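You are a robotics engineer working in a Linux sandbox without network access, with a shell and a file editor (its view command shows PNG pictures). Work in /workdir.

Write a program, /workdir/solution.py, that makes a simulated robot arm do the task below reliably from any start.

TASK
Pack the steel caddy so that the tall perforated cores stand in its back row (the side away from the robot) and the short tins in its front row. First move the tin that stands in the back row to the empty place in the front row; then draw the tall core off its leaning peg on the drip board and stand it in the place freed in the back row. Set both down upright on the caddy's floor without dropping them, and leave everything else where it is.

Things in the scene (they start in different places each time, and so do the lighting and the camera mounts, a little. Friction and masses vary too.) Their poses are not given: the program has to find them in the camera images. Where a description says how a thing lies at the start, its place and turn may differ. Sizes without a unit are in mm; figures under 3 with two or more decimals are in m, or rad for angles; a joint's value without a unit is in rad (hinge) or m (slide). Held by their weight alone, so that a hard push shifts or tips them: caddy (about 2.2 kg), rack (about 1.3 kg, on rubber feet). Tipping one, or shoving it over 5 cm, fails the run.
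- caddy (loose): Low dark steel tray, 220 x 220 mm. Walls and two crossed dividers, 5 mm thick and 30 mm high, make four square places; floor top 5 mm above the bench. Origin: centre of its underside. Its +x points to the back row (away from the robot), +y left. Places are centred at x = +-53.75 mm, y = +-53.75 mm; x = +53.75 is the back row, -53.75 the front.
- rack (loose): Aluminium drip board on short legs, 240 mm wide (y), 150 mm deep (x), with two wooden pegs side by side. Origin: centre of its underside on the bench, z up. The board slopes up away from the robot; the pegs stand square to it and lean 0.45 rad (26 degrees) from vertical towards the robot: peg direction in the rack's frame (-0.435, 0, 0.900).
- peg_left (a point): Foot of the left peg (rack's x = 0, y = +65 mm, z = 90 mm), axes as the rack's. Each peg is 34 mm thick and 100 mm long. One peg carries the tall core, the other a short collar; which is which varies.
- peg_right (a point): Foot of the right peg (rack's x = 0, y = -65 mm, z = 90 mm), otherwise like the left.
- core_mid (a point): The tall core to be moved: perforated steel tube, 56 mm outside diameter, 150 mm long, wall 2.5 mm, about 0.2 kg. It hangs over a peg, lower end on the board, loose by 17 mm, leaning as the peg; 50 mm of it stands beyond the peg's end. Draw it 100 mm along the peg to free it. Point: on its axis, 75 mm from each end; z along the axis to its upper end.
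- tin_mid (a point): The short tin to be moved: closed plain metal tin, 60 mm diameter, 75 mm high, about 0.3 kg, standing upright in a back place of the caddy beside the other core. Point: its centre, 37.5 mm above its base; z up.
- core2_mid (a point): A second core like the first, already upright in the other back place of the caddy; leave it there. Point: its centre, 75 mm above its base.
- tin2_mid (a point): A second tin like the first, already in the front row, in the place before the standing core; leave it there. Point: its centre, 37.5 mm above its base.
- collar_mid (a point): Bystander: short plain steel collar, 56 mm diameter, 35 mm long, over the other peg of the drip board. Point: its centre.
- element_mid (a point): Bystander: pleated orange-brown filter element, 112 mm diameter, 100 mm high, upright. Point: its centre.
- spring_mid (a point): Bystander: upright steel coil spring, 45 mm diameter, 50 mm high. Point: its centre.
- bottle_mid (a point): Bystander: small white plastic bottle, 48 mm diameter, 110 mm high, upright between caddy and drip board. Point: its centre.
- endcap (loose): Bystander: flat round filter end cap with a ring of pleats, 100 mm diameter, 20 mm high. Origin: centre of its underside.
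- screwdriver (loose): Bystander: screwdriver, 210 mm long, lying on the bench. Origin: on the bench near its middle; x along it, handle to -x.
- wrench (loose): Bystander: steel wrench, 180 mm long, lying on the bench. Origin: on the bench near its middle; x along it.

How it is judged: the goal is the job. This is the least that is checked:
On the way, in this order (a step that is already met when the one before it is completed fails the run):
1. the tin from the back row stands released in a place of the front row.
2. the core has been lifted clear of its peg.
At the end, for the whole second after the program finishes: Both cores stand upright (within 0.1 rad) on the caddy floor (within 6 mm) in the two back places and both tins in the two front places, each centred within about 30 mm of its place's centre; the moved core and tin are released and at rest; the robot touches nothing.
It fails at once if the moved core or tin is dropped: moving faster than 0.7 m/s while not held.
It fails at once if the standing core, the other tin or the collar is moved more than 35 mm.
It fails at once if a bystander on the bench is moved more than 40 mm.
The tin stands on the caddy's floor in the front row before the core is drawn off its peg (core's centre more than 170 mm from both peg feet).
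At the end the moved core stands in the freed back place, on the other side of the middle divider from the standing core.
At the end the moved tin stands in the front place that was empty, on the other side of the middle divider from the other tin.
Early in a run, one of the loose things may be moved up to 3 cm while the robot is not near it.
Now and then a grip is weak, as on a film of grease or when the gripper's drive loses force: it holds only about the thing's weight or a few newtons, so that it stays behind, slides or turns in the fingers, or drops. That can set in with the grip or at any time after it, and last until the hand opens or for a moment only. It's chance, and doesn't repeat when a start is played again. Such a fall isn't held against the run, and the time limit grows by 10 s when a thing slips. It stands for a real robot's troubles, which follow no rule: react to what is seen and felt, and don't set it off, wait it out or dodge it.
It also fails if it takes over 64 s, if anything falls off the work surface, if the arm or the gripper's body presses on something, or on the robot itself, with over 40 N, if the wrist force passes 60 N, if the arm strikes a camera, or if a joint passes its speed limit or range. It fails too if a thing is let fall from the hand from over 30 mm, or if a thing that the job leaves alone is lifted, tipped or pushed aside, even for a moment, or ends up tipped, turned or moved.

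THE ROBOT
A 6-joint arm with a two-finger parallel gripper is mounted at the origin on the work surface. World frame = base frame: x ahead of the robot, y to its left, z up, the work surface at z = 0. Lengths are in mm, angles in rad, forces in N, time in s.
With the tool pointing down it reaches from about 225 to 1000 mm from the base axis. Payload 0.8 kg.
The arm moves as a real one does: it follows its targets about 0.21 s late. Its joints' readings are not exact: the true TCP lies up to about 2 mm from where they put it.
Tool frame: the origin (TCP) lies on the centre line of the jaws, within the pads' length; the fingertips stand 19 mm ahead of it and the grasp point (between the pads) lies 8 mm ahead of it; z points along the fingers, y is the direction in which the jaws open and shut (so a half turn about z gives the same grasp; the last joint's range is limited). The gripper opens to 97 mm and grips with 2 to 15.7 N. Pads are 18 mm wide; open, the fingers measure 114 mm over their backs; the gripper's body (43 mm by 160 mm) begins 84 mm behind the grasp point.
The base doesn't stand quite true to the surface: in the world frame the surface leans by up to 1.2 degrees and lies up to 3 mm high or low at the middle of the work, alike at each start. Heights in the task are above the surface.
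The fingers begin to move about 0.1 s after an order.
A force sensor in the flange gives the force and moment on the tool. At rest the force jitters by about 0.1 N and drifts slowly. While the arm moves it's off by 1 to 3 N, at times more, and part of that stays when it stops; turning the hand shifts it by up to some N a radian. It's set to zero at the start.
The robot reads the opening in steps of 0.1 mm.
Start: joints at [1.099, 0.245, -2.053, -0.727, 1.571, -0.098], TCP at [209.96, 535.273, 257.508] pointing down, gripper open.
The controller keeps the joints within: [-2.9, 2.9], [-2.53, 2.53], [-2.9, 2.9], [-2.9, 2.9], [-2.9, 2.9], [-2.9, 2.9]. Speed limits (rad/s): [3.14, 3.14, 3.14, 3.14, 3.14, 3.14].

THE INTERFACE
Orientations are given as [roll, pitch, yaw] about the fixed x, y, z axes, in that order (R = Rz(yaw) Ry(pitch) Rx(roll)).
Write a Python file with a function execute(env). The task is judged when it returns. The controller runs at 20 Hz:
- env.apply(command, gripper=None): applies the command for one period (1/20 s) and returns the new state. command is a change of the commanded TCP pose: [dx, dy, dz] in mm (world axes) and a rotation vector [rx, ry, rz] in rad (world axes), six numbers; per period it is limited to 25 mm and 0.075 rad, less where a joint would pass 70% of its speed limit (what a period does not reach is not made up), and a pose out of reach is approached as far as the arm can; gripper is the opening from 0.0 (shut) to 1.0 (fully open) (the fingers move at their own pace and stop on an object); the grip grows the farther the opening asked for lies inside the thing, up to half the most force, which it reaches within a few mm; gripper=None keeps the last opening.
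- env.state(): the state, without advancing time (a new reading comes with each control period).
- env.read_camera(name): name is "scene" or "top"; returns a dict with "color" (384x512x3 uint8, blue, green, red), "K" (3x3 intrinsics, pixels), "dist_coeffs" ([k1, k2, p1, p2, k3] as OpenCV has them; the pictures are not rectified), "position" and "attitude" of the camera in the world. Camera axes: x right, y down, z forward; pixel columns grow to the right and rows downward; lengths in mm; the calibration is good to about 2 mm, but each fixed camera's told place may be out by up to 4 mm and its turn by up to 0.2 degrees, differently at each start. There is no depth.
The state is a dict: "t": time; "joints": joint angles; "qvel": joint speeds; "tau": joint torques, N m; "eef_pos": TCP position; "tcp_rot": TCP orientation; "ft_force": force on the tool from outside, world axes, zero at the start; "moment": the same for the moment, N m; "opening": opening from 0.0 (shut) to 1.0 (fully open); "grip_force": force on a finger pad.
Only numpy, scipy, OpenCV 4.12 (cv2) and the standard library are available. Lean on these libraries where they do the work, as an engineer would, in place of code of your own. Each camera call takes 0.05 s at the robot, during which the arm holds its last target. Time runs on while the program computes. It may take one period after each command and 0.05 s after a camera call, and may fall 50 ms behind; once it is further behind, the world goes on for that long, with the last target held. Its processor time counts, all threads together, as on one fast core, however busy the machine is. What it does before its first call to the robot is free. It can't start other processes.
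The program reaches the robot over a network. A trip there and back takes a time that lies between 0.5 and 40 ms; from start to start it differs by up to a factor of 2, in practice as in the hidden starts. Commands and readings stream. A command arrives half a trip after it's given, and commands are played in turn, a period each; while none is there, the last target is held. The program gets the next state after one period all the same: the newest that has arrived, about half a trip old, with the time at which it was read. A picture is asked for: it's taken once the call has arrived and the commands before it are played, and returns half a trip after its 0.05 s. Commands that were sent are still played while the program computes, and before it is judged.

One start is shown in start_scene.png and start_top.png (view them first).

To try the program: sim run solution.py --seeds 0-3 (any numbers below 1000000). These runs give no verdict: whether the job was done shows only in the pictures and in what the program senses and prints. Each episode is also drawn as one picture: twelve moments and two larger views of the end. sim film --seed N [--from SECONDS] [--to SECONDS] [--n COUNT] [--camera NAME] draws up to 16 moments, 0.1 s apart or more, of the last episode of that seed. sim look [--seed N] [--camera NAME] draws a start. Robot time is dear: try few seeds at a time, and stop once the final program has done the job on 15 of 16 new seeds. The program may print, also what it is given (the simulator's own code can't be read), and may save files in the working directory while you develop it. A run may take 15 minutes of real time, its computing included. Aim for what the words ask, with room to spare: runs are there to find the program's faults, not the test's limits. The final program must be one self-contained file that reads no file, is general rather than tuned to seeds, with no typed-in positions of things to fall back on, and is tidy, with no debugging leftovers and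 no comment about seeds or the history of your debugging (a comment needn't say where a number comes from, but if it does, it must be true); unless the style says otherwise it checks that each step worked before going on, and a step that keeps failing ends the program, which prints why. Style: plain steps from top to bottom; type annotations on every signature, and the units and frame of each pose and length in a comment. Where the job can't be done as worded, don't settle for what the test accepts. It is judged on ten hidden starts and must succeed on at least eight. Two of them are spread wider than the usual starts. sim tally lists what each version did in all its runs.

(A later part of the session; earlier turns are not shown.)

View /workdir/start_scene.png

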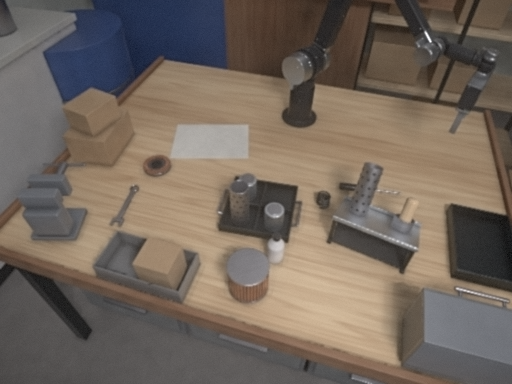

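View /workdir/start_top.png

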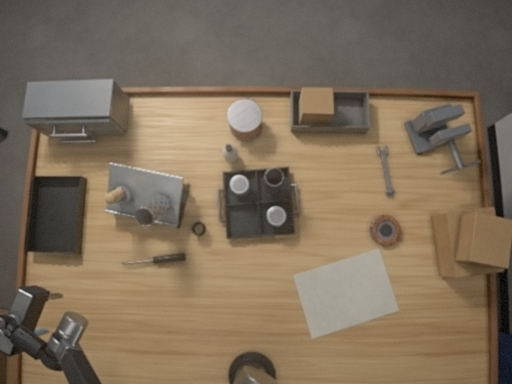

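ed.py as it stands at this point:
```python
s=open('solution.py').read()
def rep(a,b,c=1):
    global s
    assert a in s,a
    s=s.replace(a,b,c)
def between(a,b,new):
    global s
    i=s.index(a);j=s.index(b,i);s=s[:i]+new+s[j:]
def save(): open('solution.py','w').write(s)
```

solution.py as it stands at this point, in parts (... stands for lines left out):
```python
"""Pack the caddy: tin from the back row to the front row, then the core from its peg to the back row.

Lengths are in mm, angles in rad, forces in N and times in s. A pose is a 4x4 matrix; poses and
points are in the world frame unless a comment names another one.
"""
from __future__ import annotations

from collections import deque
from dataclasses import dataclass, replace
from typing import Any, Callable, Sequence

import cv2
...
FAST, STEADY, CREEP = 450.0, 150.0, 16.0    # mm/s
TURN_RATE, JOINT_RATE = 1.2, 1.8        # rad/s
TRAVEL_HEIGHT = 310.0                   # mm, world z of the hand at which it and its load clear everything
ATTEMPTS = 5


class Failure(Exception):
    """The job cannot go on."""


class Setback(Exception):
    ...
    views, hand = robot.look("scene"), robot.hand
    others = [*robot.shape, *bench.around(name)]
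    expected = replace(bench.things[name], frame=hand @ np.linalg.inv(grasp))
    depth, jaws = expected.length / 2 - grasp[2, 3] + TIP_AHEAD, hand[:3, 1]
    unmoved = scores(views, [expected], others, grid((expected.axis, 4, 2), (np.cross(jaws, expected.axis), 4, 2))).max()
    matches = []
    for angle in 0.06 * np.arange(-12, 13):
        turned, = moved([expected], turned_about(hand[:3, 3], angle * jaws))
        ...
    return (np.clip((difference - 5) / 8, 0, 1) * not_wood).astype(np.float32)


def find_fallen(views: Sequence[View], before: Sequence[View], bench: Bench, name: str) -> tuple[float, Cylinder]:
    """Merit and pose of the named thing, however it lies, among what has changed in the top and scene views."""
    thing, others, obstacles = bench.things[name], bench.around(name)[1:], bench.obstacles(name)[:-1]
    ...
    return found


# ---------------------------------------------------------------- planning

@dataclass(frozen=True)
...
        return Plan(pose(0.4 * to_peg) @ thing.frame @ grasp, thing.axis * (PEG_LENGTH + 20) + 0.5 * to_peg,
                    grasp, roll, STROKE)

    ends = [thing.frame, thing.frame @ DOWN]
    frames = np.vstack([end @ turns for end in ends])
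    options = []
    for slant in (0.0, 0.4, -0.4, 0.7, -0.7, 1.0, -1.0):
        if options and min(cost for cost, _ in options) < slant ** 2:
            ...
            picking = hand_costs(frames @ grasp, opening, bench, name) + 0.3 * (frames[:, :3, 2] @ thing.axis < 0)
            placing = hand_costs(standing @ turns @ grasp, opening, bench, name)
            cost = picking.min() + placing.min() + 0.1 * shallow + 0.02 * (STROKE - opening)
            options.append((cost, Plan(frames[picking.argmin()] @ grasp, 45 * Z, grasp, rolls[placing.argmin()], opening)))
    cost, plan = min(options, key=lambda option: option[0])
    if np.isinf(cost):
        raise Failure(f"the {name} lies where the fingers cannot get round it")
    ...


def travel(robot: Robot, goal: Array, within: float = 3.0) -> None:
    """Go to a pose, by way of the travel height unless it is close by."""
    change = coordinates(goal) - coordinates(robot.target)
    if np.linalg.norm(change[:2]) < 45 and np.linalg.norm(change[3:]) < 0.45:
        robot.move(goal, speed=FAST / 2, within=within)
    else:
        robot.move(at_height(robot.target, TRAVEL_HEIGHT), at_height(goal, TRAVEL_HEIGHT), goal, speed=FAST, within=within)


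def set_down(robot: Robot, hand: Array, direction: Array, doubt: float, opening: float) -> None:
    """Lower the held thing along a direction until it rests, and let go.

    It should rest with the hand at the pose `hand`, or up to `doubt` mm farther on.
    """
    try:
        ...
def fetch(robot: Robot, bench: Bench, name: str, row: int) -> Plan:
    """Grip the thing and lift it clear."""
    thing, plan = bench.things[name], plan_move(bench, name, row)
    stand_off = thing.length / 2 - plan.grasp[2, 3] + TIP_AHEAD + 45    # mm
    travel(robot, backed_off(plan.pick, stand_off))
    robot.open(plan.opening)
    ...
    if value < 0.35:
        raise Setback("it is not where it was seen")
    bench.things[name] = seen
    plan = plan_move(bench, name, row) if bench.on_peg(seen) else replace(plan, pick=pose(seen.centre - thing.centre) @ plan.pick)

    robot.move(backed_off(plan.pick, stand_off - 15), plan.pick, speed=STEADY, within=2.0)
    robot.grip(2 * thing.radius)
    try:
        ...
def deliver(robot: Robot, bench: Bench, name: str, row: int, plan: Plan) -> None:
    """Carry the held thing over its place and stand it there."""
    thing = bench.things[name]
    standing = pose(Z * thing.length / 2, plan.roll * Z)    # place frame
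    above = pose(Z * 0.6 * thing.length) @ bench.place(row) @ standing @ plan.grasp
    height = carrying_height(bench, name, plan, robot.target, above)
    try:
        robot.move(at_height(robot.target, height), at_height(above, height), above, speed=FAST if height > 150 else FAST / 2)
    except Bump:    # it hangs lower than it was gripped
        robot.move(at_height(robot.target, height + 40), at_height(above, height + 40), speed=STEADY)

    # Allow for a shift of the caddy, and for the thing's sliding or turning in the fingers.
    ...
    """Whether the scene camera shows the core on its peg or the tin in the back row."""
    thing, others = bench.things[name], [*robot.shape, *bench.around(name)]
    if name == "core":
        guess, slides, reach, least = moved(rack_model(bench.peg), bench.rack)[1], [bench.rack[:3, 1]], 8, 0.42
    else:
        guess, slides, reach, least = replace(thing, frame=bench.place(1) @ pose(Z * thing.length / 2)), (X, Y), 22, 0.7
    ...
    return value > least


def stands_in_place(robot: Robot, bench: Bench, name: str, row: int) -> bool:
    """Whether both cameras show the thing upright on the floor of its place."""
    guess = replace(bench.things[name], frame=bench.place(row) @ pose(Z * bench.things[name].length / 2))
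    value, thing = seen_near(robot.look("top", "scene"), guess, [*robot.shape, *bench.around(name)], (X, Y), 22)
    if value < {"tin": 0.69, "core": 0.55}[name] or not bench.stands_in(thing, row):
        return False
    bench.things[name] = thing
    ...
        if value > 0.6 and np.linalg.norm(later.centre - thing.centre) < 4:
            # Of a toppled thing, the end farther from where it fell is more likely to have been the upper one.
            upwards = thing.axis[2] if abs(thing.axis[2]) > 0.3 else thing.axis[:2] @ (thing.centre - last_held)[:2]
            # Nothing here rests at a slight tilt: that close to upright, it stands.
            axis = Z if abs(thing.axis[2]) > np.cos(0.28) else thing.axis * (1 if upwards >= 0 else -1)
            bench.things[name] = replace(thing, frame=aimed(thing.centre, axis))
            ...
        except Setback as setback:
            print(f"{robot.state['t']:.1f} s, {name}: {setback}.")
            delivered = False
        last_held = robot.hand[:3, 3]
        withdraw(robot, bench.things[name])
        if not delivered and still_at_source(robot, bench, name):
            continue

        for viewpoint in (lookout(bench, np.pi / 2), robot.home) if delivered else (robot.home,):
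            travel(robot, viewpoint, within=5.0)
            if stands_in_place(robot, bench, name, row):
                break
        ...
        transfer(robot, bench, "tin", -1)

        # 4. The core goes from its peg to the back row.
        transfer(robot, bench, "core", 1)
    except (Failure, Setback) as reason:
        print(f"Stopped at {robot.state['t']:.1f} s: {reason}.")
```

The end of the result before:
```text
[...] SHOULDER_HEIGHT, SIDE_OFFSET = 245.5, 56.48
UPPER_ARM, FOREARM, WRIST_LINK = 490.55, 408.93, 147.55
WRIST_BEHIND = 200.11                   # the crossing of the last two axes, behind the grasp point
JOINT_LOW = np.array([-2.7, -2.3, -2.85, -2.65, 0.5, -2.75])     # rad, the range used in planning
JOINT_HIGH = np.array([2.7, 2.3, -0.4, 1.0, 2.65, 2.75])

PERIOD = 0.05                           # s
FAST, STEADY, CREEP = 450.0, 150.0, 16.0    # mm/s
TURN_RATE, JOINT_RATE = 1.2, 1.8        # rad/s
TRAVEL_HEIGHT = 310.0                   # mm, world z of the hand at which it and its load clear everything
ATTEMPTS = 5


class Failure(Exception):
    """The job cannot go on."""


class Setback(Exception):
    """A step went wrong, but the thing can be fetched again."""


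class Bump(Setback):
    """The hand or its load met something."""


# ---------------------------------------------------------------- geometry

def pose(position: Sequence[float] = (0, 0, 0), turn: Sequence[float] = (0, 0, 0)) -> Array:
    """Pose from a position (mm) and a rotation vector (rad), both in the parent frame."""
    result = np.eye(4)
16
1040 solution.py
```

```bash
cd /workdir; cp solution.py before_tidy.py; python3 - <<'E'
from ed import *
import ed,re
ed.s=re.sub(r"key=lambda (match|option): \1\[0\]","key=itemgetter(0)",ed.s)
rep("from typing","from operator import itemgetter\nfrom typing")
rep('''points are in the world frame unless a comment names another one.
''','''points are in the world frame unless a comment names another one. Things are found by laying the
outlines of simple solids on the edges in the pictures. The steps of the job are in `execute`, at the end.
''')
rep('''ATTEMPTS = 5
''','''ATTEMPTS = 5

# Least share of a thing's outline that must be seen to believe that it is there.
SEEN_AT_SOURCE = {"tin": 0.7, "core": 0.42}     # in the scene view
SEEN_IN_PLACE = {"tin": 0.69, "core": 0.55}     # mean of both views
''')
between("def find_fallen(","# ---------------------------------------------------------------- planning",'''def rough_poses(views: Sequence[View], masks: Sequence[Array], thing: Cylinder,
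                obstacles: Sequence[Solid]) -> list[Cylinder]:
    """For each direction of its axis, up to two poses of the thing within the volume that both masks cover."""
    cell, corner = 8.0, np.array([40.0, -640.0, 12.0])     # mm; the cells span the arm's reach over the bench
    cells = corner + cell * np.moveaxis(np.indices((115, 170, 26)), 0, -1)
    filled = np.ones(cells.shape[:3], np.float32)
    for view, mask in zip(views, masks):
        pixels = view.project(cells).reshape(len(cells), -1, 2).astype(np.float32)
        covered = cv2.remap(cv2.GaussianBlur(mask, None, 4), pixels, None, cv2.INTER_LINEAR)
        filled *= np.sqrt(covered).reshape(filled.shape)
    centres = cells[filled > 0.3]
    centres = centres[clearance(centres[:, None], obstacles) > thing.radius - 9]
    centres = centres[np.argsort(-map_coordinates(filled, (centres - corner).T / cell, order=0))[:1200]]

    poses = []
    for index, rise in enumerate(np.linspace(1, 0, 100)):
        axis = np.r_[np.sqrt(1 - rise ** 2) * np.array([np.cos(2.4 * index), np.sin(2.4 * index)]), rise]
        spines = centres[:, None] + np.outer(np.linspace(-1, 1, 5) * (thing.length / 2 - 12), axis)
        fill = map_coordinates(filled, np.moveaxis(spines - corner, -1, 0) / cell, order=1).mean(-1)
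        for _ in range(2):
            if fill.max(initial=0) > 0.3:
                centre = centres[fill.argmax()]
                poses.append(replace(thing, frame=aimed(centre, axis)))
                fill[np.linalg.norm(centres - centre, axis=1) < 45] = 0
    return poses


def find_fallen(views: Sequence[View], before: Sequence[View], bench: Bench, name: str) -> tuple[float, Cylinder]:
    """Merit and pose of the named thing, however it lies, among what has changed in the top and scene views."""
    thing, others, obstacles = bench.things[name], bench.around(name)[1:], bench.obstacles(name)[:-1]
    masks = [changed(view, old) for view, old in zip(views, before)]

    def searched(guess: Cylinder, reach: float, tilts: Sequence[float]) -> Cylinder:
        """The best pose within `reach` mm of the guess and among the tilts (rad)."""
        x, y, z = guess.frame[:3, :3].T
        shifts = grid((x, reach, 4), (y, reach, 4), (z, reach * thing.length / TIN_LENGTH, 4))
        return moved([guess], search(views, [guess], others, shifts, [a * x + b * y for a in tilts for b in tilts]))[0]

    def refined(guess: Cylinder) -> Cylinder:
        return moved([guess], refine(views, [guess], others, (X, Y, Z), guess.frame[:3, :2].T))[0]

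    def merit(guess: Cylinder) -> float:
        """High if its outline is seen and new, its inside has changed, and it neither floats nor cuts into anything."""
        skin, inside = point(guess.frame, guess.skin()), point(guess.frame, 0.8 * guess.skin()[::3])
        seen = np.mean([score([view], [guess], others) - 0.3 * score([old], [guess], others)
                        + 0.3 * map_coordinates(mask, view.project(inside).T[::-1], order=0).mean()
                        for view, old, mask in zip(views, before, masks)])
        return float(seen - max(abs(clearance(skin, obstacles)) - 4, 0) / 100)

    rough = [searched(guess, 8, (0,)) for guess in rough_poses(views, masks, thing, obstacles)]
    close = [refined(guess) for guess in sorted(rough, key=merit, reverse=True)[:14]]
    close += [refined(searched(guess, 4, (-0.15, 0, 0.15))) for guess in sorted(close, key=merit, reverse=True)[:3]]
    return max(((merit(guess), guess) for guess in close), key=itemgetter(0), default=(0.0, thing))


def find_bystanders(views: Sequence[View], bench: Bench) -> list[Cylinder]:
    """The tall bystanders, as far as the top and scene views show them around the caddy and the rack."""
    middle, found = (bench.caddy[:3, 3] + bench.rack[:3, 3]) / 2, []
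    known = [*moved(caddy_model(bench.column), bench.caddy), *moved(rack_model(bench.peg), bench.rack)]
    for parts in BYSTANDERS:
        radius, height, matches = parts[0][0], parts[-1][2], []
        for tile in middle + grid((X, 360, 120), (Y, 240, 120)):
            shifts = grid((X, 60, 5), (Y, 60, 5))
            spines = (tile + shifts)[:, None] + np.outer((15, 50, 90), Z)
            shifts = shifts[clearance(spines, [*known, *found]) > radius - 5]
            if len(shifts):
                guess = [Cylinder(pose(tile + Z * (low + high) / 2), size, high - low) for size, low, high in parts]
                each = [scores([view], [part], (), shifts) for view in views for part in guess]
                values = np.prod(each, 0) ** (1 / len(each))
                centre = tile + shifts[values.argmax()] + Z * height / 2
                matches.append((values.max(), Cylinder(pose(centre), radius, height)))
        value, bystander = max(matches, key=itemgetter(0))
        if value > 0.3:
            found.append(bystander)
    return found


''')
rep('''    unmoved = scores(views, [expected], others, grid((expected.axis, 4, 2), (np.cross(jaws, expected.axis), 4, 2))).max()
''','''    leeway = grid((expected.axis, 4, 2), (np.cross(jaws, expected.axis), 4, 2))
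    unmoved = scores(views, [expected], others, leeway).max()
''')
rep('''    depth, jaws = expected.length / 2 - grasp[2, 3] + TIP_AHEAD, hand[:3, 1]
''','''    depth = expected.length / 2 - grasp[2, 3] + TIP_AHEAD      # mm that it can slide before it is gone
    jaws = hand[:3, 1]
''')
rep('''            options.append((cost, Plan(frames[picking.argmin()] @ grasp, 45 * Z, grasp, rolls[placing.argmin()], opening)))
''','''            pick, roll = frames[picking.argmin()] @ grasp, rolls[placing.argmin()]
            options.append((cost, Plan(pick, 45 * Z, grasp, roll, opening)))
''')
rep('''    ends = [thing.frame, thing.frame @ DOWN]
    frames = np.vstack([end @ turns for end in ends])
''','''    # Either end up, any turn about the axis; the hand is slanted (rad) only as far as that pays.
    frames = np.vstack([thing.frame @ turns, thing.frame @ DOWN @ turns])
''')
rep('''        robot.move(at_height(robot.target, TRAVEL_HEIGHT), at_height(goal, TRAVEL_HEIGHT), goal, speed=FAST, within=within)''','''        robot.move(at_height(robot.target, TRAVEL_HEIGHT), at_height(goal, TRAVEL_HEIGHT), goal,
                   speed=FAST, within=within)''')
rep('"""Go to a pose, by way of the travel height unless it is close by."""','"""Go to within `within` mm of a pose, by way of the travel height unless it is close by."""')
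rep("    It should rest with the hand at the pose `hand`, or up to `doubt` mm farther on.","    It should rest with the hand at the pose `hand`, or up to `doubt` mm farther on. The fingers open to `opening` mm.")
rep('''    plan = plan_move(bench, name, row) if bench.on_peg(seen) else replace(plan, pick=pose(seen.centre - thing.centre) @ plan.pick)

''','''    if bench.on_peg(seen):
        plan = plan_move(bench, name, row)
    else:
        plan = replace(plan, pick=pose(seen.centre - thing.centre) @ plan.pick)

    # Go in, grip and lift.
''')
rep("+ TIP_AHEAD + 45    # mm","+ TIP_AHEAD + 45    # mm back along the fingers")
rep('''    try:
        robot.move(at_height(robot.target, height), at_height(above, height), above, speed=FAST if height > 150 else FAST / 2)
    except Bump:    # it hangs lower than it was gripped''','''    speed = FAST if height > 150 else FAST / 2
    try:
        robot.move(at_height(robot.target, height), at_height(above, height), above, speed=speed)
    except Bump:    # it may have slid down in the fingers: go on 40 mm higher''')
rep("plan.roll * Z)    # place frame","plan.roll * Z)    # the thing's pose in the place's frame")
between('''        guess, slides, reach, least = moved(''','def stands_in_place','''        guess, slides, reach = moved(rack_model(bench.peg), bench.rack)[1], [bench.rack[:3, 1]], 8
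    else:
        guess, slides, reach = replace(thing, frame=bench.place(1) @ pose(Z * thing.length / 2)), [X, Y], 22
    value, thing = seen_near(robot.look("scene"), guess, others, slides, reach)
    if value < SEEN_AT_SOURCE[name]:
        return False
    bench.things[name] = thing
    return True


''')
rep('{"tin": 0.69, "core": 0.55}[name] or','SEEN_IN_PLACE[name] or')
rep("            # Nothing here rests at a slight tilt: that close to upright, it stands.","            # A slight tilt is no position of rest, so a thing that close to upright is taken to stand.")
rep('''        last_held = robot.hand[:3, 3]
''','''
        # Take the hand away and see where the thing has ended up.
        last_held = robot.hand[:3, 3]
''')
rep('''            continue

        for viewpoint''','''            continue
        for viewpoint''')
rep('''        transfer(robot, bench, "core", 1)
''','''        transfer(robot, bench, "core", 1)

        # 5. The tin must have stayed where it was put.
        if not stands_in_place(robot, bench, "tin", -1):
            raise Failure("the tin is no longer seen standing in its place")
        print("The caddy is packed.")
''')
save()
E
awk 'length>120{print FILENAME":"FNR": "$0}' solution.py; grep -n lambda solution.py; sed -n '72,/^def survey/p' solution.py
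```

```text
solution.py:179:         return np.c_[self.radius * np.cos(angles.ravel()), self.radius * np.sin(angles.ravel()), self.length * heights.ravel()]
solution.py:243:             *(Box(pose((0, sign * (opening + FINGER_SECTION[1]) / 2, TIP_AHEAD - length / 2)), (*FINGER_SECTION, length))
solution.py:395: def find(views: Sequence[View], model: Callable[[int], list[Solid]], guesses: Sequence[Array]) -> tuple[float, Array, int]:
solution.py:415:     """Position (mm), lean from straight down (rotation vector, rad) and twist about the fingers (rad) of a hand pose."""
solution.py:498:         durations = np.max([np.linalg.norm(legs[:, :3], axis=1) / speed, np.linalg.norm(legs[:, 3:], axis=1) / TURN_RATE,
solution.py:600:         """The same with the tray as floor and walls, and with the bench, the arm's foot, the rack's legs and, last, the core's peg."""
solution.py:603:                 Box(self.rack @ pose(25 * Z), (150.0, 240.0, 50.0)), Box(self.rack @ pose((37, 0, 40)), (75.0, 240.0, 80.0)),

class Bump(Setback):
    """The hand or its load met something."""


# ---------------------------------------------------------------- geometry

def pose(position: Sequence[float] = (0, 0, 0), turn: Sequence[float] = (0, 0, 0)) -> Array:
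    """Pose from a position (mm) and a rotation vector (rad), both in the parent frame."""
    result = np.eye(4)
    result[:3, :3] = cv2.Rodrigues(np.asarray(turn, float))[0]
    result[:3, 3] = position
    return result


def point(frame: Array, local: Sequence[float]) -> Array:
    """Points (mm) given in `frame`, expressed in its parent frame."""
    return np.asarray(local, float) @ frame[:3, :3].T + frame[:3, 3]


def unit(vector: Array) -> Array:
    return vector / np.maximum(np.linalg.norm(vector, axis=-1, keepdims=True), 1e-9)


def turned_about(centre: Array, turn: Array) -> Array:
    """World motion that turns by a rotation vector (rad) about a point (mm)."""
    return pose(centre, turn) @ pose(-centre)


def line(start: Array, end: Array) -> tuple[Array, Array]:
    """Points about 6 mm apart along a straight edge, and their tangents."""
    count = max(int(np.linalg.norm(end - start) / 6), 1)
    share = (np.arange(count)[:, None] + 0.5) / count
    return start + share * (end - start), np.tile(unit(end - start), (count, 1))


def signed_distance(excess: Array) -> Array:
    """Distance from a solid (mm), given how far a point lies beyond each of its perpendicular bounds."""
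    return np.linalg.norm(np.maximum(excess, 0), axis=-1) + np.minimum(excess.max(-1), 0)


@dataclass(frozen=True)
class Box:
    frame: Array                        # pose of the centre
    size: tuple[float, float, float]    # mm, along the frame's axes

    def edges(self, eye: Array) -> list[tuple[Array, Array]]:
        """Silhouette, in the own frame, seen from `eye` (mm, own frame)."""
        half, found = np.array(self.size) / 2, []
        for along, a, b in ((0, 1, 2), (1, 2, 0), (2, 0, 1)):
            for sign_a, sign_b in ((1, 1), (1, -1), (-1, 1), (-1, -1)):
                if (sign_a * eye[a] > half[a]) != (sign_b * eye[b] > half[b]):
                    ends = np.zeros((2, 3))
                    ends[:, along] = -half[along], half[along]
                    ends[:, a], ends[:, b] = sign_a * half[a], sign_b * half[b]
                    found.append(line(*ends))
        return found

    def hides(self, points: Array, eye: Array) -> Array:
        """Which of the points lie in or behind the solid (all in mm, own frame)."""
        half, rays = np.array(self.size) / 2 - 0.5, eye - points + 1e-9
        low, high = (-half - points) / rays, (half - points) / rays
        return np.maximum(np.minimum(low, high).max(1), 0) < np.maximum(low, high).min(1)

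    def distance(self, points: Array) -> Array:
        """Of points from the surface, negative inside (all in mm, own frame)."""
        return signed_distance(np.abs(points) - np.array(self.size) / 2)


@dataclass(frozen=True)
class Cylinder:
    frame: Array                        # pose of the centre, z along the axis
    radius: float                       # mm
    length: float                       # mm

    @property
    def centre(self) -> Array:
        return self.frame[:3, 3]

    @property
    def axis(self) -> Array:
        return self.frame[:3, 2]

    def edges(self, eye: Array) -> list[tuple[Array, Array]]:
        """Both rims and both flanks, in the own frame, seen from `eye` (mm, own frame)."""
        angles = np.linspace(0, 2 * np.pi, int(self.radius * 1.2), endpoint=False)
        ring = np.outer(np.cos(angles), X) + np.outer(np.sin(angles), Y)
        end = Z * self.length / 2
        found = [(self.radius * ring + sign * end, np.cross(Z, ring)) for sign in (1, -1)]
        spread = np.arccos(min(self.radius / np.hypot(eye[0], eye[1]), 1.0))
        for angle in np.arctan2(eye[1], eye[0]) + np.array([spread, -spread]):
            flank = self.radius * (np.cos(angle) * X + np.sin(angle) * Y)
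            found.append(line(flank - end, flank + end))
        return found

    def hides(self, points: Array, eye: Array) -> Array:
        """Which of the points lie in or behind the solid (all in mm, own frame)."""
        rays, half = eye - points + 1e-9, self.length / 2 - 0.5
        low, high = (-half - points[:, 2]) / rays[:, 2], (half - points[:, 2]) / rays[:, 2]
        first, last = np.maximum(np.minimum(low, high), 0), np.maximum(low, high)
        nearest = -(points[:, :2] * rays[:, :2]).sum(1) / (rays[:, :2] ** 2).sum(1)
        passing = points[:, :2] + np.clip(nearest, first, last)[:, None] * rays[:, :2]
        return (first < last) & (np.linalg.norm(passing, axis=1) < self.radius - 0.5)

    def skin(self) -> Array:
        """Points all over the curved surface (mm, own frame)."""
        angles, heights = np.meshgrid(np.arange(16) * np.pi / 8, np.linspace(-0.5, 0.5, int(self.length / 10)))
        return np.c_[self.radius * np.cos(angles.ravel()), self.radius * np.sin(angles.ravel()), self.length * heights.ravel()]

    def distance(self, points: Array) -> Array:
        """Of points from the surface, negative inside (all in mm, own frame)."""
        return signed_distance(np.stack([np.hypot(points[..., 0], points[..., 1]) - self.radius,
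                                         np.abs(points[..., 2]) - self.length / 2], -1))


Solid = Box | Cylinder


def moved(solids: Sequence[Solid], motion: Array) -> list[Solid]:
    return [replace(solid, frame=motion @ solid.frame) for solid in solids]


def clearance(points: Array, solids: Sequence[Solid]) -> Array:
    """Least distance (mm) between the solids and each set of points (the last axis but one)."""
    return np.min([solid.distance(point(np.linalg.inv(solid.frame), points)).min(-1) for solid in solids], 0)


def aimed(centre: Array, axis: Array) -> Array:
    """A pose at `centre` (mm) with z along `axis`, reached from upright by the least turn."""
    return pose(centre, unit(np.cross(Z, axis)) * np.arccos(np.clip(axis[2], -1, 1)))


def tray_model() -> Box:
    """The caddy's outer shape, caddy frame."""
    return Box(pose(Z * CADDY_SIZE[2] / 2), CADDY_SIZE)


def tray_walls() -> list[Solid]:
    """Floor, walls and dividers, caddy frame."""
    side, _, height = CADDY_SIZE
    return [Box(pose(Z * FLOOR / 2), (side, side, FLOOR)),
            *(Box(pose(turn=angle * Z) @ pose((offset, 0, height / 2)), (5.0, side, height))
              for angle in (0, np.pi / 2) for offset in (-2 * PLACE, 0, 2 * PLACE))]


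def caddy_model(side: int) -> list[Solid]:
    """Tray, tin to move, standing core and other tin, caddy frame; the first tin is at y = side * PLACE."""
    def standing(row: int, column: int, radius: float, length: float) -> Cylinder:
        return Cylinder(pose((row * PLACE, column * PLACE, FLOOR + length / 2)), radius, length)
    return [tray_model(), standing(1, side, TIN_RADIUS, TIN_LENGTH),
            standing(1, -side, CORE_RADIUS, CORE_LENGTH), standing(-1, -side, TIN_RADIUS, TIN_LENGTH)]


def peg_foot(side: int) -> Array:
    """Pose of a peg's foot, rack frame, z along the peg; side is +1 for the left peg."""
    return pose((0, side * PEG_Y, PEG_Z), -PEG_LEAN * Y)


def rack_model(side: int) -> list[Solid]:
    """Board, core, other peg, collar and lip, rack frame; the core hangs on the peg at y = side * PEG_Y."""
    return [Box(peg_foot(0) @ pose(-Z * BOARD_SIZE[2] / 2), BOARD_SIZE),
            Cylinder(peg_foot(side) @ pose((-PEG_PLAY, 0, CORE_LENGTH / 2)), CORE_RADIUS, CORE_LENGTH),
            Cylinder(peg_foot(-side) @ pose(Z * PEG_LENGTH / 2), PEG_RADIUS, PEG_LENGTH),
            Cylinder(peg_foot(-side) @ pose((-PEG_PLAY, 0, COLLAR_LENGTH / 2)), CORE_RADIUS, COLLAR_LENGTH),
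            Box(peg_foot(0) @ pose((-BOARD_SIZE[0] / 2, 0, LIP_SIZE[2] / 2 - BOARD_SIZE[2])), LIP_SIZE)]


def hand_model(opening: float) -> list[Solid]:
    """Body and fingers, hand frame, at an opening in mm."""
    length = BODY_BEHIND + TIP_AHEAD
    return [Box(pose(-Z * (BODY_BEHIND + BODY_SIZE[2] / 2)), BODY_SIZE),
            *(Box(pose((0, sign * (opening + FINGER_SECTION[1]) / 2, TIP_AHEAD - length / 2)), (*FINGER_SECTION, length))
              for sign in (1, -1))]


def hand_points(opening: float) -> Array:
    """Points on the fingers, the body and the wrist (mm, hand frame) at an opening in mm."""
    def lattice(xs: Sequence[float], ys: Sequence[float], zs: Sequence[float]) -> Array:
        return np.stack(np.meshgrid(xs, ys, zs), -1).reshape(-1, 3)
    backs = opening / 2 + np.array([0, FINGER_SECTION[1]])
    return np.vstack([lattice((-9, 9), np.r_[backs, -backs], (TIP_AHEAD, 4, -4, -15, -35, -55)),
                      lattice((-22, 22), np.linspace(-80, 80, 9), (-78, -105, -135, -160)),
                      lattice((-30, 30), (-30, 30), (-200, -240))])


# ---------------------------------------------------------------- vision

class View:
    """One undistorted picture with its camera and its edge image."""

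    def __init__(self, shot: Shot, correction: Array) -> None:
        """`correction` (mm) is added to the camera's told place."""
        self.shot = shot
        self.intrinsics = np.array(shot["K"], float)
        self.eye = np.array(shot["position"], float) + correction    # mm
        self.axes = Rotation.from_euler("xyz", shot["attitude"]).as_matrix()
        self.colour = cv2.undistort(shot["color"], self.intrinsics, np.array(shot["dist_coeffs"])).astype(np.float32)
        self.grey = cv2.cvtColor(self.colour, cv2.COLOR_BGR2GRAY)
        self.warmth = self.colour[..., 2] - self.colour[..., 0]
        gain = 1 / (cv2.blur(self.grey, (5, 5)) + 25)
        self.slopes = cv2.merge([cv2.Sobel(channel, cv2.CV_32F, dx, 1 - dx, scale=weight / 8) * gain
                                 for channel, weight in ((self.grey, 1.0), (self.warmth, 1.5)) for dx in (1, 0)])

    def project(self, points: Array) -> Array:
        """Pixels of world points (mm)."""
        seen = (points - self.eye) @ (self.axes @ self.intrinsics.T)
        return seen[..., :2] / seen[..., 2:]

    def contrast(self, pixels: Array, normals: Array) -> Array:
        """Relative change of colour per pixel along the normals, for a 2-D array of pixels."""
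        slopes = cv2.remap(self.slopes, pixels.astype(np.float32), None, cv2.INTER_LINEAR)
        nx, ny = normals[..., 0].astype(np.float32), normals[..., 1].astype(np.float32)
        across = np.hypot(slopes[..., 0] * nx + slopes[..., 1] * ny, slopes[..., 2] * nx + slopes[..., 3] * ny)
        along = np.hypot(slopes[..., 0] * ny - slopes[..., 1] * nx, slopes[..., 2] * ny - slopes[..., 3] * nx)
        return np.maximum(across - 0.7 * along, 0)

    def outline(self, solids: Sequence[Solid], others: Sequence[Solid]) -> tuple[Array, Array]:
        """Edge points (mm) of the solids that neither they nor the others hide, and their normals in the picture."""
        points, tangents = [], []
        for solid in solids:
            for where, direction in solid.edges(point(np.linalg.inv(solid.frame), self.eye)):
                points.append(point(solid.frame, where))
                tangents.append(direction @ solid.frame[:3, :3].T)
        points, tangents = np.vstack(points), np.vstack(tangents)
        for solid in (*solids, *others):
            inverse = np.linalg.inv(solid.frame)
            seen = ~solid.hides(point(inverse, points), point(inverse, self.eye))
            points, tangents = points[seen], tangents[seen]
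        along = unit(self.project(points + tangents) - self.project(points))
        return points, along[:, ::-1] * (1, -1)


def edge_evidence(contrast: Array) -> Array:
    """0 on plain or grained ground, towards 1 on a clear edge."""
    return contrast ** 2 / (contrast ** 2 + 0.04 ** 2)


def scores(views: Sequence[View], solids: Sequence[Solid], others: Sequence[Solid], shifts: Array) -> Array:
    """Share of the solids' outline that the pictures bear out, for each shift (mm) of the solids."""
    total, count = np.zeros(len(shifts)), 1e-9
    for view in views:
        points, normals = view.outline(solids, others)
        if len(points):
            total += edge_evidence(view.contrast(view.project(points + shifts[:, None]), normals)).sum(1)
            count += len(points)
    return total / count


def score(views: Sequence[View], solids: Sequence[Solid], others: Sequence[Solid] = ()) -> float:
    return float(scores(views, solids, others, np.zeros((1, 3)))[0])


def grid(*axes: tuple[Array, float, float]) -> Array:
    """Shifts (mm) on a grid; each axis is a direction, a reach to either side (mm) and a step (mm)."""
    ticks = [step * np.arange(-(reach // step), reach // step + 1) for _, reach, step in axes]
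    return np.stack(np.meshgrid(*ticks), -1).reshape(-1, len(axes)) @ np.array([axis[0] for axis in axes])


def search(views: Sequence[View], solids: Sequence[Solid], others: Sequence[Solid], shifts: Array,
           turns: Sequence[Array] = (np.zeros(3),)) -> Array:
    """The best world motion among all shifts (mm) and turns (rad, about the first solid's centre)."""
    best, motion = -1.0, np.eye(4)
    for turn in turns:
        turning = turned_about(solids[0].frame[:3, 3], turn)
        values = scores(views, moved(solids, turning), others, shifts)
        if values.max() > best:
            best, motion = values.max(), pose(shifts[values.argmax()]) @ turning
    return motion


def refine(views: Sequence[View], solids: Sequence[Solid], others: Sequence[Solid],
           slides: Sequence[Array], turns: Sequence[Array] = ()) -> Array:
    """World motion, along `slides` and about `turns`, that lays the outline on the nearest edges."""
    offsets = np.arange(-4, 4.01, 0.25)     # pixels along an edge's normal
    motion = np.eye(4)
    for width in (2.0, 1.5, 1.2, 1.0, 1.0, 1.0):    # pixels
        current = moved(solids, motion)
        centre = current[0].frame[:3, 3]
        rows, misses = [0.02 * np.eye(len(slides) + len(turns))], [np.zeros(len(slides) + len(turns))]
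        for view in views:
            points, normals = view.outline(current, others)
            if not len(points):
                continue
            pixels = view.project(points)
            profile = view.contrast(pixels[:, None] + offsets[:, None] * normals[:, None], normals[:, None])
            peaks = (profile >= np.roll(profile, 1, 1)) & (profile >= np.roll(profile, -1, 1))
            merit = peaks * np.sqrt(profile) * edge_evidence(profile) * np.exp(-0.5 * (offsets / width) ** 2)
            pick = merit.argmax(1)
            weight = np.sqrt(edge_evidence(profile[np.arange(len(pick)), pick])) / (1 + (offsets[pick] / width) ** 2)
            steps = [*slides, *(np.cross(axis, points - centre) / 100 for axis in turns)]
            rows.append(weight[:, None] * np.stack([((view.project(points + step) - pixels) * normals).sum(1)
                                                    for step in steps], 1))
            misses.append(weight * offsets[pick])
        amount = np.linalg.lstsq(np.vstack(rows), np.concatenate(misses), rcond=None)[0]
        turn = amount[len(slides):] @ np.reshape(turns, (-1, 3)) / 100
        motion = pose(amount[:len(slides)] @ np.array(slides)) @ turned_about(centre, turn) @ motion
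    return motion


def grey_rectangles(top: View, height: float, size: tuple[float, float]) -> list[Array]:
    """Poses on the bench of the likeliest grey or dark rectangles (x by y, mm) at a height (mm) within reach."""
    cell = 5.0      # mm
    ground = np.stack(np.meshgrid(np.arange(100, 1050, cell), np.arange(-800, 800, cell), [height],
                                  indexing="ij"), -1)[:, :, 0]
    pixels = top.project(ground).astype(np.float32)
    grey, warmth = (cv2.remap(channel, pixels, None, cv2.INTER_LINEAR) for channel in (top.grey, top.warmth))
    tint = warmth / (grey + 10)
    wood = tint > np.percentile(tint, 60)
    foreign = np.maximum(np.clip(2.5 - 3 * tint / np.median(tint[wood]), 0, 1),
                         np.clip(3 - 5 * grey / np.median(grey[wood]), 0, 1)).astype(np.float32)
    u, v = np.meshgrid(*[cell * np.arange(-42, 43)] * 2, indexing="ij")
    yaws, responses = np.arange(-0.72, 0.73, 0.08), []
    for yaw in yaws:
        outside = np.maximum(np.abs(u * np.cos(yaw) + v * np.sin(yaw)) - size[0] / 2,
                             np.abs(v * np.cos(yaw) - u * np.sin(yaw)) - size[1] / 2)
        inner, border = outside < 0, (outside > 0) & (outside < 25)
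        responses.append(cv2.filter2D(foreign, -1, (inner / inner.sum() - border / border.sum()).astype(np.float32)))
    best, best_yaw = np.max(responses, 0), yaws[np.argmax(responses, 0)]
    rows, columns = np.nonzero(best == maximum_filter(best, 25))
    order = np.argsort(-best[rows, columns])[:6]
    return [pose(ground[i, j] * (1, 1, 0), best_yaw[i, j] * Z) for i, j in zip(rows[order], columns[order])]


def find(views: Sequence[View], model: Callable[[int], list[Solid]], guesses: Sequence[Array]) -> tuple[float, Array, int]:
    """Score, pose and side of the model's best match near any of the guessed poses; views[0] is the top view."""
    matches = []
    for guess in guesses:
        for side in (1, -1):
            frame = search(views[:1], moved(model(side), guess), (), grid((X, 15, 5), (Y, 30, 5)),
                           np.outer(np.arange(-0.18, 0.19, 0.06), Z)) @ guess
            frame = search(views, moved(model(side), frame), (), grid((X, 3, 3), (Y, 3, 3), (Z, 16, 4))) @ frame
            matches.append((score(views, moved(model(side), frame)), frame, side))
    _, frame, side = max(matches, key=itemgetter(0))
    frame = refine(views, moved(model(side), frame), (), (X, Y, Z), (Z,)) @ frame
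    return score(views, moved(model(side), frame)), frame, side


# ---------------------------------------------------------------- robot

DOWN = pose(turn=np.pi * X)     # hand pointing down, jaws along y


def coordinates(hand: Array) -> Array:
    """Position (mm), lean from straight down (rotation vector, rad) and twist about the fingers (rad) of a hand pose."""
    turn = Rotation.from_matrix((hand @ DOWN)[..., :3, :3])
    quaternion = turn.as_quat(canonical=True)
    twist = 2 * np.arctan2(quaternion[..., 2:3], quaternion[..., 3:])
    return np.concatenate([hand[..., :3, 3], (turn * Rotation.from_rotvec(-twist * Z)).as_rotvec(), twist], -1)


def hand_pose(values: Array) -> Array:
    """Inverse of `coordinates`."""
    return pose(values[:3], values[3:6]) @ pose(turn=values[6] * Z) @ DOWN


def between(start: Array, end: Array) -> Array:
    """Coordinates of the hand at even steps from one pose to another, both included."""
    return np.linspace(coordinates(start), coordinates(end), 13)


def joint_angles(hands: Array) -> tuple[Array, Array]:
    """For an array of hand poses, the joint angles (rad, elbow up) and the middle of the fourth joint (mm)."""
    wrist = hands[:, :3, 3] - WRIST_BEHIND * hands[:, :3, 2]
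    reach = np.sqrt(np.maximum(wrist[:, 0] ** 2 + wrist[:, 1] ** 2 - SIDE_OFFSET ** 2, 1))
    base = np.arctan2(wrist[:, 1], wrist[:, 0]) - np.arctan2(SIDE_OFFSET, reach)
    heading = Rotation.from_rotvec(np.outer(base, Z))
    pitch, roll, spin = (heading.inv() * Rotation.from_matrix((hands @ DOWN)[:, :3, :3])).as_euler("YXZ").T
    out, up = reach - WRIST_LINK * np.cos(pitch), wrist[:, 2] + WRIST_LINK * np.sin(pitch) - SHOULDER_HEIGHT
    bend = np.arccos(np.clip((out ** 2 + up ** 2 - UPPER_ARM ** 2 - FOREARM ** 2) / (2 * UPPER_ARM * FOREARM), -1, 1))
    shoulder = np.arctan2(out, up) - np.arctan2(FOREARM * np.sin(bend), UPPER_ARM + FOREARM * np.cos(bend))
    angles = np.c_[base, shoulder, -bend, pitch + np.pi / 2 - shoulder - bend, roll + np.pi / 2, -spin]
    return angles, heading.apply(np.c_[out, 0 * out, up + SHOULDER_HEIGHT])


def at_height(hand: Array, height: float) -> Array:
    """The same pose, raised to at least `height` (mm, world z)."""
    return pose(Z * max(height - hand[2, 3], 0)) @ hand


class Robot:
    """The arm, the gripper and the cameras. All poses are those of the hand."""

    def __init__(self, env: Any) -> None:
        self.env = env
        self.state = env.state()
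        self.home = self.target = self.hand
        self.held_width = 0.0       # mm, 0 while nothing is held
        self.held_force = 0.0       # N, on a pad when the grip was taken
        self.corrections = {"top": np.zeros(3), "scene": np.zeros(3)}   # mm, of the cameras' places

    @property
    def hand(self) -> Array:
        turn = Rotation.from_euler("xyz", self.state["tcp_rot"]).as_rotvec()
        return pose(self.state["eef_pos"], turn) @ pose(GRASP_AHEAD * Z)

    @property
    def opening(self) -> float:
        """In mm."""
        return STROKE * self.state["opening"]

    @property
    def shape(self) -> list[Solid]:
        return moved(hand_model(self.opening), self.hand)

    def grip_is_failing(self) -> bool:
        return self.state["grip_force"] < 0.93 * self.held_force

    def look(self, *names: str) -> list[View]:
        return [View(self.env.read_camera(name), self.corrections[name]) for name in names]

    def tick(self, target: Array, opening: float | None = None) -> None:
        """Command a pose, and an opening in mm, for one period."""
        shift = point(target, -GRASP_AHEAD * Z) - point(self.target, -GRASP_AHEAD * Z)
        turn = Rotation.from_matrix(target[:3, :3] @ self.target[:3, :3].T).as_rotvec()
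        self.state = self.env.apply(np.r_[shift, turn], None if opening is None else opening / STROKE)
        self.target = target
        if self.opening < self.held_width - 10:
            self.held_width = 0.0
            raise Setback("it slipped out of the fingers")

    def path(self, waypoints: Sequence[Array], speed: float) -> list[Array]:
        """One pose per period through the waypoints at `speed` (mm/s), with ends and corners eased."""
        ends = (self.target, *waypoints)
        stops = np.vstack([between(start, end) for start, end in zip(ends, ends[1:])])
        legs = np.diff(stops, axis=0)
        turns = np.diff(joint_angles(np.array([hand_pose(values) for values in stops]))[0], axis=0)
        durations = np.max([np.linalg.norm(legs[:, :3], axis=1) / speed, np.linalg.norm(legs[:, 3:], axis=1) / TURN_RATE,
                            np.abs(turns).max(1) / JOINT_RATE], 0)
        times = np.r_[0, np.cumsum(durations + 1e-6)]
        easing = 1 + 2 * int(np.ceil(speed / 150))      # periods
        ticks = PERIOD * np.arange(1 - easing // 2, np.ceil(times[-1] / PERIOD) + easing // 2 + 1)
        samples = np.stack([np.interp(ticks, times, column) for column in stops.T], 1)
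        return [hand_pose(values) for values in uniform_filter1d(samples, easing, axis=0, mode="nearest")]

    def stop(self) -> None:
        """Bring the command back to where the hand is."""
        for hand in self.path([self.hand], FAST)[3::2]:
            self.tick(hand)

    def move(self, *waypoints: Array, speed: float, within: float = 3.0, force: float = 12.0,
             until: Callable[[], bool] | None = None) -> bool:
        """Pass through the waypoints and come within `within` mm of the last; False if `until` cut it short.

        A change of the wrist force by more than `force` N within 0.4 s stops the arm.
        """
        recent, path = deque([self.state["ft_force"]], maxlen=8), self.path(waypoints, speed)
        for count, hand in enumerate(path + path[-1:] * 20):
            self.tick(hand)
            if np.linalg.norm(self.state["ft_force"] - recent[0]) > force:
                self.stop()
                raise Bump("something was in the way")
            recent.append(self.state["ft_force"])
            if until and until():
                self.stop()
                return False
            if count >= len(path) - 1 and np.linalg.norm(self.hand[:3, 3] - hand[:3, 3]) < within:
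                return True
        miss = np.linalg.norm(self.hand[:3, 3] - self.target[:3, 3])
        if miss > 5:
            self.target = self.hand
            raise Setback(f"the arm stopped {miss:.0f} mm short of its goal")
        return True

    def touch_down(self, direction: Array, reach: float) -> bool:
        """Creep along a direction for up to `reach` mm; True once something else carries the held thing."""
        pushes, start = [], self.target
        for distance in np.arange(0, reach + 4, CREEP * PERIOD):
            self.tick(pose(direction * distance) @ start)
            pushes.append(-direction @ self.state["ft_force"])
            if len(pushes) > 3 and pushes[-1] - np.median(pushes[:-1]) > 2.5:
                self.tick(pose(direction * (distance - 4)) @ start)
                return True
        return False

    def grip(self, width: float) -> None:
        """Shut the fingers on a thing `width` mm thick and check that they hold it."""
        for _ in range(20):
            before = self.opening
            self.tick(self.target, width - 25)
            if self.state["grip_force"] > 5 and abs(self.opening - before) < 0.3:
                break
        if not -4 < self.opening - width < 12 or self.state["grip_force"] <= 5:
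            raise Setback(f"poor grip, {self.opening:.0f} mm wide with {self.state['grip_force']:.1f} N")
        self.held_width, self.held_force = width, self.state["grip_force"]

    def open(self, width: float) -> None:
        """Set the fingers `width` mm apart, with nothing held any more."""
        self.held_width = 0.0
        for _ in range(25):
            self.tick(self.target, width)
            if abs(self.opening - width) < 4:
                return
        raise Setback("the fingers are blocked")


# ---------------------------------------------------------------- the things on the bench

@dataclass
class Bench:
    """Where things were last seen."""
    caddy: Array                    # pose
    column: int                     # +1 if the places to fill are the left ones, else -1
    rack: Array                     # pose
    peg: int                        # +1 if the core's peg is the left one, else -1
    things: dict[str, Cylinder]     # "tin" and "core", the two to be moved
    first_shots: list[Shot]         # top and scene pictures from the start
    bystanders: list[Cylinder]      # the tall ones; looked for only after a fall

    def place(self, row: int) -> Array:
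        """Pose of the middle of a place's floor; row is +1 for the back and -1 for the front."""
        return self.caddy @ pose((row * PLACE, self.column * PLACE, FLOOR))

    def foot(self) -> Array:
        """Pose of the foot of the core's peg, z along the peg."""
        return self.rack @ peg_foot(self.peg)

    def caddy_parts(self) -> list[Solid]:
        """The tray and the two things that stay in it."""
        tray, _, *standing = moved(caddy_model(self.column), self.caddy)
        return [tray, *standing]

    def around(self, name: str) -> list[Solid]:
        """Everything known that is to stay clear of the named thing and may hide it, the caddy's tray first."""
        board, _, *rest = moved(rack_model(self.peg), self.rack)
        return [*self.caddy_parts(), board, *rest, *self.bystanders,
                *(thing for key, thing in self.things.items() if key != name)]

    def obstacles(self, name: str) -> list[Solid]:
        """The same with the tray as floor and walls, and with the bench, the arm's foot, the rack's legs and, last, the core's peg."""
        return [*moved(tray_walls(), self.caddy), *self.around(name)[1:],
                Box(self.caddy @ pose(-100 * Z), (3000.0, 3000.0, 200.0)), Cylinder(pose(70 * Z), 55.0, 140.0),
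                Box(self.rack @ pose(25 * Z), (150.0, 240.0, 50.0)), Box(self.rack @ pose((37, 0, 40)), (75.0, 240.0, 80.0)),
                Cylinder(self.foot() @ pose(Z * PEG_LENGTH / 2), PEG_RADIUS, PEG_LENGTH)]

    def on_peg(self, thing: Cylinder) -> bool:
        x, y, z = point(np.linalg.inv(self.foot()), thing.centre)
        return np.hypot(x, y) < 20 and abs(z - thing.length / 2) < 15

    def in_caddy(self, thing: Cylinder) -> bool:
        return np.abs(point(np.linalg.inv(self.caddy), thing.centre)[:2]).max() < CADDY_SIZE[0] / 2

    def stands_in(self, thing: Cylinder, row: int) -> bool:
        x, y, z = point(np.linalg.inv(self.place(row)), thing.centre)
        return np.hypot(x, y) < 27 and abs(z - thing.length / 2) < 7 and abs(thing.axis[2]) > np.cos(0.15)


def survey(robot: Robot) -> Bench:
```

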